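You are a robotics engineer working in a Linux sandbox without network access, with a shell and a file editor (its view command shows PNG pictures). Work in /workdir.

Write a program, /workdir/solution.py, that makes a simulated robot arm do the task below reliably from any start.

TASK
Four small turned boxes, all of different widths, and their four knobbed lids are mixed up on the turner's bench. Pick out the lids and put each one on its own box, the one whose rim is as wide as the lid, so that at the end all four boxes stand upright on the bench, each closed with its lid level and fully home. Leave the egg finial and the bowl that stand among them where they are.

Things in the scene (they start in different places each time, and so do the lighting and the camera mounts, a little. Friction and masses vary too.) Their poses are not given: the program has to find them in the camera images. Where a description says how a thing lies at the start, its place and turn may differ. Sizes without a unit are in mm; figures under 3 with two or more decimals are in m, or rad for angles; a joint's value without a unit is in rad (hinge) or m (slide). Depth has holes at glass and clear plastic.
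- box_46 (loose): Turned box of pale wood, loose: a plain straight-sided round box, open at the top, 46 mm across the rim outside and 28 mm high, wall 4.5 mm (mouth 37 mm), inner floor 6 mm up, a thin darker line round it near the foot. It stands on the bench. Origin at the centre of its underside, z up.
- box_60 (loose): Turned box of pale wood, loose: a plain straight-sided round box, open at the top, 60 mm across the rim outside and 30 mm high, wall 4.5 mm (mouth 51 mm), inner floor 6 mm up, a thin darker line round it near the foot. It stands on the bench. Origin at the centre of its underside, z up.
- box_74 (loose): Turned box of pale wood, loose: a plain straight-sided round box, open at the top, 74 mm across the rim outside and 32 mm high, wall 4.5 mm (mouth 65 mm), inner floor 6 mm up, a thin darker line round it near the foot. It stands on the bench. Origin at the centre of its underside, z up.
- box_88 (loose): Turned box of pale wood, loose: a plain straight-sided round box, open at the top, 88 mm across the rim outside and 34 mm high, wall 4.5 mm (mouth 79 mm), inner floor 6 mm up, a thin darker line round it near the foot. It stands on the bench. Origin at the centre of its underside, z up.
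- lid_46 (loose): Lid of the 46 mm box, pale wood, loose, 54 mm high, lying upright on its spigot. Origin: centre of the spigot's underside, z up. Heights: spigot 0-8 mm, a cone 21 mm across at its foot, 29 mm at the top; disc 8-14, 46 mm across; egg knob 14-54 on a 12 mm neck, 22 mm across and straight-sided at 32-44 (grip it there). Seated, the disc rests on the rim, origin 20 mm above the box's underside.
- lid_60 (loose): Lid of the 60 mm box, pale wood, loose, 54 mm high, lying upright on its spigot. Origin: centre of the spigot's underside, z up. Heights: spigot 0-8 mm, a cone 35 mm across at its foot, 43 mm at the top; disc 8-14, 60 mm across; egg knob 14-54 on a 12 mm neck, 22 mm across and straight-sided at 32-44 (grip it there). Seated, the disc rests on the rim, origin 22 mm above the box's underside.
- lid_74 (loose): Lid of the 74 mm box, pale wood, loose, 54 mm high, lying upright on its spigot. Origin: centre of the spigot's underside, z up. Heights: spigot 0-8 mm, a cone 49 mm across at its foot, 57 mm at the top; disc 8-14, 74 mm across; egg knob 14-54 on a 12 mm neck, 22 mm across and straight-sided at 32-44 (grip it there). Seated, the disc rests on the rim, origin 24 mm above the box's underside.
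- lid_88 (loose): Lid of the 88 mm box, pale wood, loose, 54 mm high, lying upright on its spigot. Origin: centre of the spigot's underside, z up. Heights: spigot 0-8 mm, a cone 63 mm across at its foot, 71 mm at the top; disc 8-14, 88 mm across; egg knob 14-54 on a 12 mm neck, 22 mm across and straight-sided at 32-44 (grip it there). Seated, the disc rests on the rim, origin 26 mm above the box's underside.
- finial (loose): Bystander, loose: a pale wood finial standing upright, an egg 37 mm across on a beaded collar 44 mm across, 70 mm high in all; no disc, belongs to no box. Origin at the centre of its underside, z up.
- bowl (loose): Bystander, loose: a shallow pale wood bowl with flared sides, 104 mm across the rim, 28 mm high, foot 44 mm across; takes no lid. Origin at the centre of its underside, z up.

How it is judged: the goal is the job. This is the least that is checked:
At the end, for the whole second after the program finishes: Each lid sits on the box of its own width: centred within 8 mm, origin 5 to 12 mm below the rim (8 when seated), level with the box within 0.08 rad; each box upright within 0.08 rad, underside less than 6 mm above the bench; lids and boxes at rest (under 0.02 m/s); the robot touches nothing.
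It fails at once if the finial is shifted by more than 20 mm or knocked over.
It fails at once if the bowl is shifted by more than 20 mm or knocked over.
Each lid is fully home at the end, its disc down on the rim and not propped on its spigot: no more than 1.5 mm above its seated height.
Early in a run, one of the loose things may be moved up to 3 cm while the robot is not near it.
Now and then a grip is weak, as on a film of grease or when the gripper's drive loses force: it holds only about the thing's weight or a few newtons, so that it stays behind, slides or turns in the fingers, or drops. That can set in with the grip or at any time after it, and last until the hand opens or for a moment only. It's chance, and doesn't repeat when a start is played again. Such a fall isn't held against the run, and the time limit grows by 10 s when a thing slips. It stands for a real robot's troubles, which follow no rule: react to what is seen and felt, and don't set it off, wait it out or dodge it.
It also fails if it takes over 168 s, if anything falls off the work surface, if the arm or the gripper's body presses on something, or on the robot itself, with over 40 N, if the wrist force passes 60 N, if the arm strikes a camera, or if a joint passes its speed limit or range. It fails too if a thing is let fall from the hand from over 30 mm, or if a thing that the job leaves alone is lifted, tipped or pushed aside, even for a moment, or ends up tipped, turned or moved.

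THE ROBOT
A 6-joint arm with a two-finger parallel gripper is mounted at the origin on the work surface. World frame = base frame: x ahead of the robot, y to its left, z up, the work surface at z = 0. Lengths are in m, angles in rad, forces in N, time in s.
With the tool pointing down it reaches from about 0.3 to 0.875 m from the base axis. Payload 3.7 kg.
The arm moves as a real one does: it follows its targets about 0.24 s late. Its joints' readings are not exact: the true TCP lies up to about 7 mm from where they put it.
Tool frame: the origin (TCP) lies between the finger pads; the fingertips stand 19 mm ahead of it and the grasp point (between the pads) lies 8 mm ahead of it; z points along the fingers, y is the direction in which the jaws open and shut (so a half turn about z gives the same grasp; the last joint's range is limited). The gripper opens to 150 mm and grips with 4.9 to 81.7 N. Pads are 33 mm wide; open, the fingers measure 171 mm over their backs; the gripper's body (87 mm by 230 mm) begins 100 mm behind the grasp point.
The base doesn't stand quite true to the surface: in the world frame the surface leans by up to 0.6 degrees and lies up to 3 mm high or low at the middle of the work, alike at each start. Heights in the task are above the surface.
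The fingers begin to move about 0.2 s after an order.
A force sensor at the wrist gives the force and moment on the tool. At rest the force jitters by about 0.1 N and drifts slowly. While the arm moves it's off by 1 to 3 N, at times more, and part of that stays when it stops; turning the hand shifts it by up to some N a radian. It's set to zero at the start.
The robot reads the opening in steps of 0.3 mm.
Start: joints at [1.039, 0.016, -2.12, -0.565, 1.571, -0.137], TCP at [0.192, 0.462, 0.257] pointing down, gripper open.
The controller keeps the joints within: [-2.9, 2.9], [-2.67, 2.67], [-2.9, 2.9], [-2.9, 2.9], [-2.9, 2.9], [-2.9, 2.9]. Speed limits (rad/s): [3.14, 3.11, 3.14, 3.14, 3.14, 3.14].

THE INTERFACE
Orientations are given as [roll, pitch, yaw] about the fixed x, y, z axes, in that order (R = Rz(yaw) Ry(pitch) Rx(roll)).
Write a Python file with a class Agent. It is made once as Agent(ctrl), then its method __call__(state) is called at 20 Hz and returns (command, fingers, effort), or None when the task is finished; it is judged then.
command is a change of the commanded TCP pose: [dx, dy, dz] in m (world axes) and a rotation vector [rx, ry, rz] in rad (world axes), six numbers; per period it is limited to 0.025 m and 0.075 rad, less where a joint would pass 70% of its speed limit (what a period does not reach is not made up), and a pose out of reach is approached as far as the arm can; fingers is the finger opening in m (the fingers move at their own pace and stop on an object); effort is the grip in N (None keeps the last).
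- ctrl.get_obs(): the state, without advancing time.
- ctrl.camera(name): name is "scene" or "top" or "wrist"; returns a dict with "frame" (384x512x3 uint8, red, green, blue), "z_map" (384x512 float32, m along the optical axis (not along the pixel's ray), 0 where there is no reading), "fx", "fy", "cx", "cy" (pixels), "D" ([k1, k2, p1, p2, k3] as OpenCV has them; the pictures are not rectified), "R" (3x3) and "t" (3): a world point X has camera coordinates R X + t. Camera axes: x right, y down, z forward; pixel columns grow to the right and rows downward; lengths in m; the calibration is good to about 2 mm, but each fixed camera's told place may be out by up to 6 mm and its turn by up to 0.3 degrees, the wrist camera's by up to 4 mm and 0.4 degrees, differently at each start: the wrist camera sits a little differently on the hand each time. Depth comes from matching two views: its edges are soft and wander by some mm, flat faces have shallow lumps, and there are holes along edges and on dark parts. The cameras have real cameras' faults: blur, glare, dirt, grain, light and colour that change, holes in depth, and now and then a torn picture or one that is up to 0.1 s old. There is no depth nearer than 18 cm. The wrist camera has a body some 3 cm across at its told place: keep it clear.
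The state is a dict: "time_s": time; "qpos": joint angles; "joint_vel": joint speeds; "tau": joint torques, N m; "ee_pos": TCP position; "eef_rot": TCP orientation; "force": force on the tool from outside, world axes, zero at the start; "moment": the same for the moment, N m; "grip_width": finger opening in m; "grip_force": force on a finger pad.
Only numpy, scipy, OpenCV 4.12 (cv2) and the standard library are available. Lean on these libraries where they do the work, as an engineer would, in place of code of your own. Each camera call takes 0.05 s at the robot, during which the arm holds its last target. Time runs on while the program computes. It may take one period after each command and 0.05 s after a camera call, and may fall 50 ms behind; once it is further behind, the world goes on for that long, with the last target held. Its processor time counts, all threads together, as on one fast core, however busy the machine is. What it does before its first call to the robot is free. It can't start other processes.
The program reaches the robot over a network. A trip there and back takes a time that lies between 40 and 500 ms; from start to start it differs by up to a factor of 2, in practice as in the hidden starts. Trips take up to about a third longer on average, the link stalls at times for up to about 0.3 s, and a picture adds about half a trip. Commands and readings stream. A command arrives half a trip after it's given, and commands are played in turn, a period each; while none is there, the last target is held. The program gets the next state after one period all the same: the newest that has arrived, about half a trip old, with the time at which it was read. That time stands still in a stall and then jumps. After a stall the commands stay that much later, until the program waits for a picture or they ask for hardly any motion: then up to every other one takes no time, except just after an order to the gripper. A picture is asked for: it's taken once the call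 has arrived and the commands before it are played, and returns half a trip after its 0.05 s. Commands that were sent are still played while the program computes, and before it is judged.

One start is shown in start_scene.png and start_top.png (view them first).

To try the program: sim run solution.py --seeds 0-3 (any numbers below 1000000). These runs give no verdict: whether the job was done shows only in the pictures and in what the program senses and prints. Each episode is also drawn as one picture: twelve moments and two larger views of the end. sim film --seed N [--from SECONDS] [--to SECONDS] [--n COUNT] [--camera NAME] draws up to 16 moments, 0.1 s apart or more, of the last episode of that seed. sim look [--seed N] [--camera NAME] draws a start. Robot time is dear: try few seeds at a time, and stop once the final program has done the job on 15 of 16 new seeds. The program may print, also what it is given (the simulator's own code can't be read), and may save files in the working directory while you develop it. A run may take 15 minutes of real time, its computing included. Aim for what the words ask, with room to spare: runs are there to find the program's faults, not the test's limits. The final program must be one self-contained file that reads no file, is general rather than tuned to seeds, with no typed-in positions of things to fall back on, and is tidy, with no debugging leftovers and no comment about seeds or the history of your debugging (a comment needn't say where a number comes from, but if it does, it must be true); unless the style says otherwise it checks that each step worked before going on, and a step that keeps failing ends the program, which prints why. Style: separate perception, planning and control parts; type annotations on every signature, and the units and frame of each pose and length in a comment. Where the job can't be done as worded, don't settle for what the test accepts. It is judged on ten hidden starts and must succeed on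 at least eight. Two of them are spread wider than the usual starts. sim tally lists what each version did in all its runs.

View /workdir/start_scene.png

View /workdir/start_top.png

```bash
cd /workdir; ls -la; sim --help; sim run --help; sim film --help; sim look --help; nproc; python3 -c "import sys,numpy,scipy,cv2;print(sys.version,numpy.__version__,scipy.__version__,cv2.__version__)"
```

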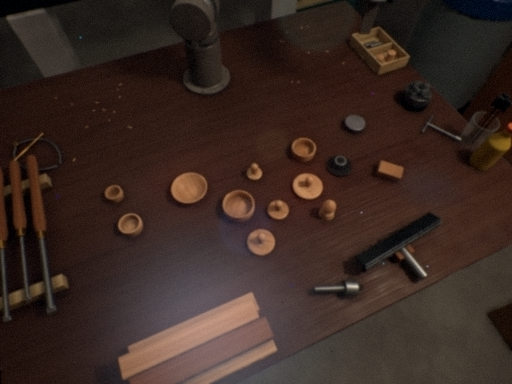

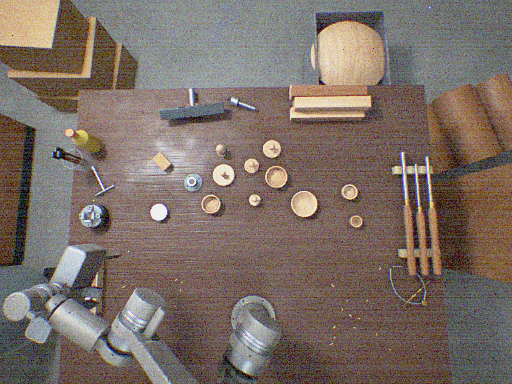

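```text
total 784
drwxr-xr-x  3 agent agent   4096 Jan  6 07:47 .
drwxr-xr-x 23 root  root    4096 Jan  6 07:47 ..
drwxr-xr-x  2 agent agent   4096 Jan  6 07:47 pics
-rw-r--r--  1 agent agent 295290 Jan  1  1970 start_scene.png
-rw-r--r--  1 agent agent 488064 Jan  1  1970 start_top.png
usage: sim [-h] {run,look,film,tally} ...

positional arguments:
  {run,look,film,tally}

options:
  -h, --help            show this help message and exit
usage: sim run [-h] [--seeds SEEDS] [--film] program

positional arguments:
  program

options:
  -h, --help     show this help message and exit
  --seeds SEEDS
  --film
usage: sim film [-h] [--seed SEED] [--from START] [--to STOP] [--n N]
                [--camera CAMERA]

options:
  -h, --help       show this help message and exit
  --seed SEED
  --from START
  --to STOP
  --n N
  --camera CAMERA
usage: sim look [-h] [--seed SEED] [--camera CAMERA]

options:
  -h, --help       show this help message and exit
  --seed SEED
  --camera CAMERA
4
3.13.15 (main, Aug  5 2026, 12:25:43) [GCC 15.3.0] 2.3.5 1.16.1 4.12.0
```

```bash
cd /workdir; mkdir -p dev data; cat > dev/probe0.py <<'E'
import numpy as np, pickle, time
class Agent:
    def __init__(s, ctrl):
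        s.c=ctrl; s.n=0
    def __call__(s, st):
        print(st)
        d={'st':st}
        for k in ['scene','top','wrist']:
            d[k]=s.c.camera(k)
            print(k,{a:b for a,b in d[k].items() if a not in('frame','z_map')}, s.c.get_obs()['time_s'])
        pickle.dump(d,open('/workdir/data/p0_%d.pkl'%int(time.time()*1000%1e8),'wb'))
        return None
E
sim run dev/probe0.py --seeds 0; ls data pics; for s in 1 2 3; do sim look --seed $s --camera top; done
```

```text
seed 0: ran (2.44 s)
  peaks (forces smoothed over 0.04 s; joint_speed as a share of its limit): {'wrist_N': 0.05, 'joint_speed': 0.0}
  printed:
    {'time_s': 0.0, 'qpos': array([ 1.03919457,  0.01619388, -2.12045936, -0.56427366,  1.57080362,
           -0.13681641]), 'joint_vel': array([ 0.00181606, -0.00364782, -0.00371702, -0.00198907, -0.0033899 ,
           -0.00039395]), 'tau': array([ 6.70482857e-03, -2.07870375e+01,  1.68534734e+01, -4.82565775e+00,
           -1.96665701e-02,  2.13212727e-02]), 'ee_pos': array([0.19202305, 0.4610934 , 0.25686816]), 'eef_rot': array([-3.14136949e+00,  1.56746915e-03,  1.17601115e+00]), 'force': array([0., 0., 0.]), 'moment': array([-2.87080981e-05, -4.03932112e-04,  2.44342735e-04]), 'grip_force': 0.0, 'grip_width': 0.149894}
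    scene {'fx': 343.84000000000003, 'fy': 343.68000000000006, 'cx': 256.3, 'cy': 191.82, 'D': array([-0.028 ,  0.0185,  0.    ,  0.    ,  0.    ]), 'R': array([[ 4.50151430e-01,  8.92952094e-01, -4.97247430e-04],
           [ 7.54891927e-01, -3.80850420e-01, -5.33939263e-01],
           [-4.76971560e-01,  2.39978155e-01, -8.45522688e-01]]), 't': array([-0.21094597, -0.37260595,  1.28408423])} 0.2667
    top {'fx': 292.944, 'fy': 292.98400000000004, 'cx': 257.092, 'cy': 187.996, 'D': array([-0.03299,  0.0374 ,  0.00034, -0.00014, -0.01302]), 'R': array([[-0.00731723, -0.99996253,  0.00462503],
           [-0.9910738 ,  0.00663634, -0.13314906],
           [ 0.13311338, -0.00555803, -0.99108523]]), 't': array([-0.02990122,  0.51923585,  1.10730117])} 0.6667
    wrist {'fx': 313.088, 'fy': 312.72800000000007, 'cx': 258.084, 'cy': 191.612, 'D': array([-5.458e-02,  6.029e-02,  8.000e-05,  9.400e-04, -1.958e-02]), 'R': array([[ 9.22974800e-01, -3.84860352e-01,  1.66946794e-04],
           [-3.73268718e-01, -8.95069832e-01,  2.43968152e-01],
           [-9.37442398e-02, -2.25238773e-01, -9.69783230e-01]]), 't': array([0.01256025, 0.45336815, 0.57364886])} 1.0083
1 run
data:
p0_21697583.pkl

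pics:
picture: /workdir/pics/look_1.png
picture: /workdir/pics/look_2.png
picture: /workdir/pics/look_3.png
```

```bash
cd /workdir; for s in 4 5 6; do sim look --seed $s --camera top; done; python3 -c "
import cv2,numpy as np,pickle,glob
im=[cv2.imread('pics/look_%d.png'%i) for i in range(1,7)]
print(im[0].shape)
cv2.imwrite('pics/m.png',np.vstack([np.hstack(im[:3]),np.hstack(im[3:])]))
d=pickle.load(open(glob.glob('data/p0*')[0],'rb'))
r=[]
for k in ['scene','top','wrist']:
    c=d[k];z=c['z_map'];v,u=np.mgrid[:384,:512]
    K=np.array([[c['fx'],0,c['cx']],[0,c['fy'],c['cy']],[0,0,1]])
    n=cv2.undistortPoints(np.stack([u,v],-1).reshape(-1,1,2).astype('f4'),K,c['D']).reshape(384,512,2)
    P=(np.dstack([n,np.ones_like(z)])*z[...,None]-c['t'])@c['R']
    h=cv2.applyColorMap(np.clip((P[...,2]+.015)/.085*255,0,255).astype('u1'),cv2.COLORMAP_TURBO);h[z==0]=0
    r.append(np.vstack([c['frame'][...,::-1],h]))
    print(-c['R'].T@c['t'])
cv2.imwrite('pics/m2.png',np.hstack(r))
"
```

View /workdir/pics/m.png

View /workdir/pics/m2.png

```text
picture: /workdir/pics/look_4.png
picture: /workdir/pics/look_5.png
picture: /workdir/pics/look_6.png
(384, 512, 3)
[ 0.98870651 -0.26169465  0.88666851]
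[ 0.36698565 -0.02719151  1.1667039 ]
[0.21141163 0.53983806 0.44570555]
```

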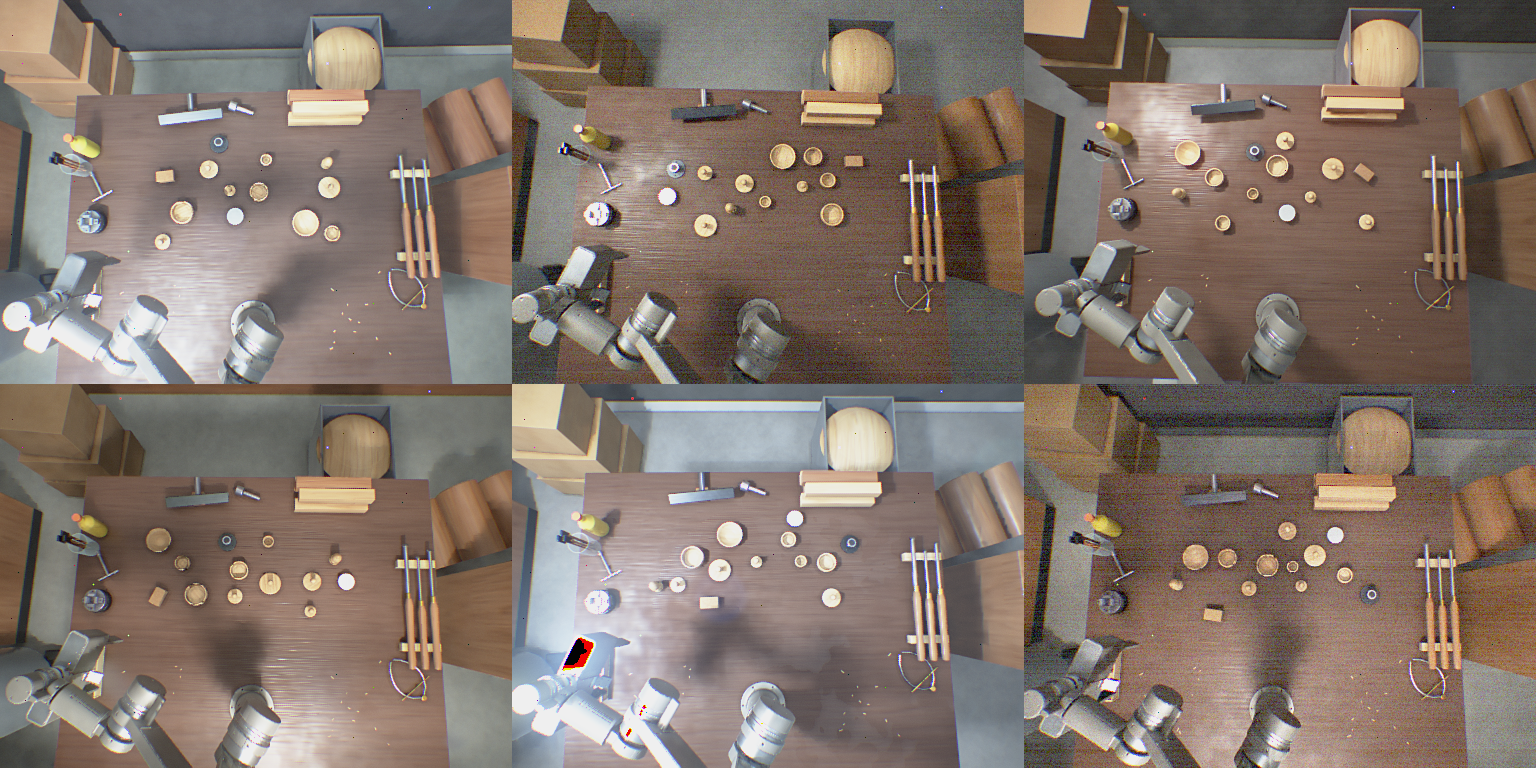

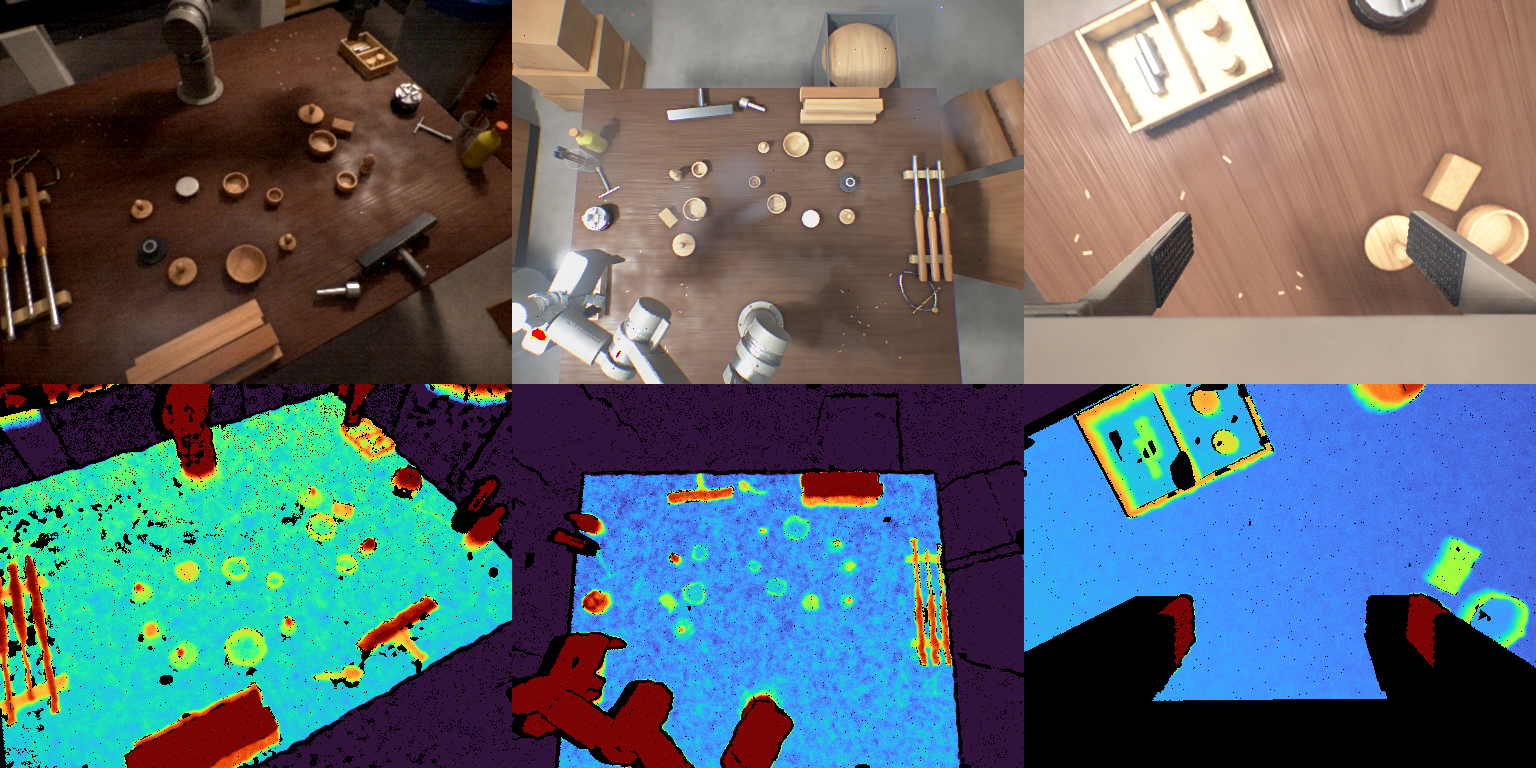

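```bash
cd /workdir; cat > dev/probe1.py <<'E'
import numpy as np, pickle, time
from scipy.spatial.transform import Rotation as Ro
class Agent:
    def __init__(s, ctrl):
        s.c=ctrl; s.g=s.run(); s.log=[]; s.pics=[]; s.w=0.15
    def __call__(s, st):
        s.st=st
        try: c=next(s.g)
        except StopIteration: return None
        s.log.append((st,s.p.copy()))
        return c,s.w,20.
    def move(s,p,yaw,v=0.35):
        p=np.array(p);p0=s.p.copy();R0=s.R;R1=Ro.from_euler('xyz',[np.pi,0,yaw]);rv=(R1*R0.inv()).as_rotvec()
        T=max(1.5*np.linalg.norm(p-p0)/v,1.5*np.linalg.norm(rv)/1.2,.5);n=int(np.ceil(T*20));a0=0
        for i in range(1,n+1):
            a=i/n;a=a*a*(3-2*a);s.p=p0+a*(p-p0)
            yield np.r_[(a-a0)*(p-p0),(a-a0)*rv];a0=a
        s.R=R1
        for i in range(20): yield np.zeros(6)
    def pic(s,n='wrist'):
        c=s.c.camera(n);s.pics.append((n,c,s.c.get_obs(),s.p.copy()))
    def run(s):
        s.p=s.st['ee_pos'].copy();s.R=Ro.from_euler('xyz',s.st['eef_rot'])
        s.pic('top');s.pic('scene')
        for x,y in [(.35,.22),(.55,.22),(.55,-.22),(.35,-.22)]:
            yield from s.move([x,y,.24],0);s.pic()
        s.w=.05
        for x,y in [(.40,-.2),(.55,-.2),(.55,0),(.4,0)]:
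            yield from s.move([x,y,.125],0);s.pic()
        s.w=0.0
        for x,y,a in [(.4,.2,0),(.55,.2,0),(.55,.2,1.57)]:
            yield from s.move([x,y,.125],a);s.pic()
        s.pic()
        pickle.dump((s.log,s.pics),open('/workdir/data/p1_%d.pkl'%int(time.time()*1000%1e9),'wb'))
E
for s in 1 2 5; do sim run dev/probe1.py --seeds $s; mv data/p1_*.pkl data/s$s.pkl; done
cat > dev/util.py <<'E'
import cv2,numpy as np,pickle
def cloud(c):
    z=c['z_map'];v,u=np.mgrid[:384,:512]
    K=np.array([[c['fx'],0,c['cx']],[0,c['fy'],c['cy']],[0,0,1]])
    n=cv2.undistortPoints(np.stack([u,v],-1).reshape(-1,1,2).astype('f4'),K,c['D']).reshape(384,512,2)
    return (np.dstack([n,np.ones_like(z)])*z[...,None]-c['t'])@c['R']
def hm(c):
    P=cloud(c)
    h=cv2.applyColorMap(np.clip((P[...,2]+.015)/.085*255,0,255).astype('u1'),cv2.COLORMAP_TURBO);h[c['z_map']==0]=0
    return h
def tile(ims,n):
    ims=list(ims)
    while len(ims)%n: ims.append(np.zeros_like(ims[0]))
    return np.vstack([np.hstack(ims[i:i+n]) for i in range(0,len(ims),n)])
E
cd dev; python3 -c "
from util import *
log,pics=pickle.load(open('../data/s1.pkl','rb'))
r=[]
for n,c,st,p in pics[2:]: r+=[c['frame'][...,::-1],hm(c)]
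cv2.imwrite('../pics/a.png',tile(r[:12],4));cv2.imwrite('../pics/b.png',tile(r[12:],4))
"
```

View /workdir/pics/a.png

View /workdir/pics/b.png

```text
seed 1: ran (27.5 s)
  peaks (forces smoothed over 0.04 s; joint_speed as a share of its limit): {'wrist_N': 1.35, 'joint_speed': 0.36}
seed 1 drawn, picture: /workdir/pics/film_2_1.png
1 run
seed 2: ran (28.48 s)
  peaks (forces smoothed over 0.04 s; joint_speed as a share of its limit): {'wrist_N': 1.28, 'joint_speed': 0.36}
seed 2 drawn, picture: /workdir/pics/film_3_2.png
1 run
seed 5: ran (27.87 s)
  peaks (forces smoothed over 0.04 s; joint_speed as a share of its limit): {'wrist_N': 1.36, 'joint_speed': 0.37}
seed 5 drawn, picture: /workdir/pics/film_4_5.png
1 run
```

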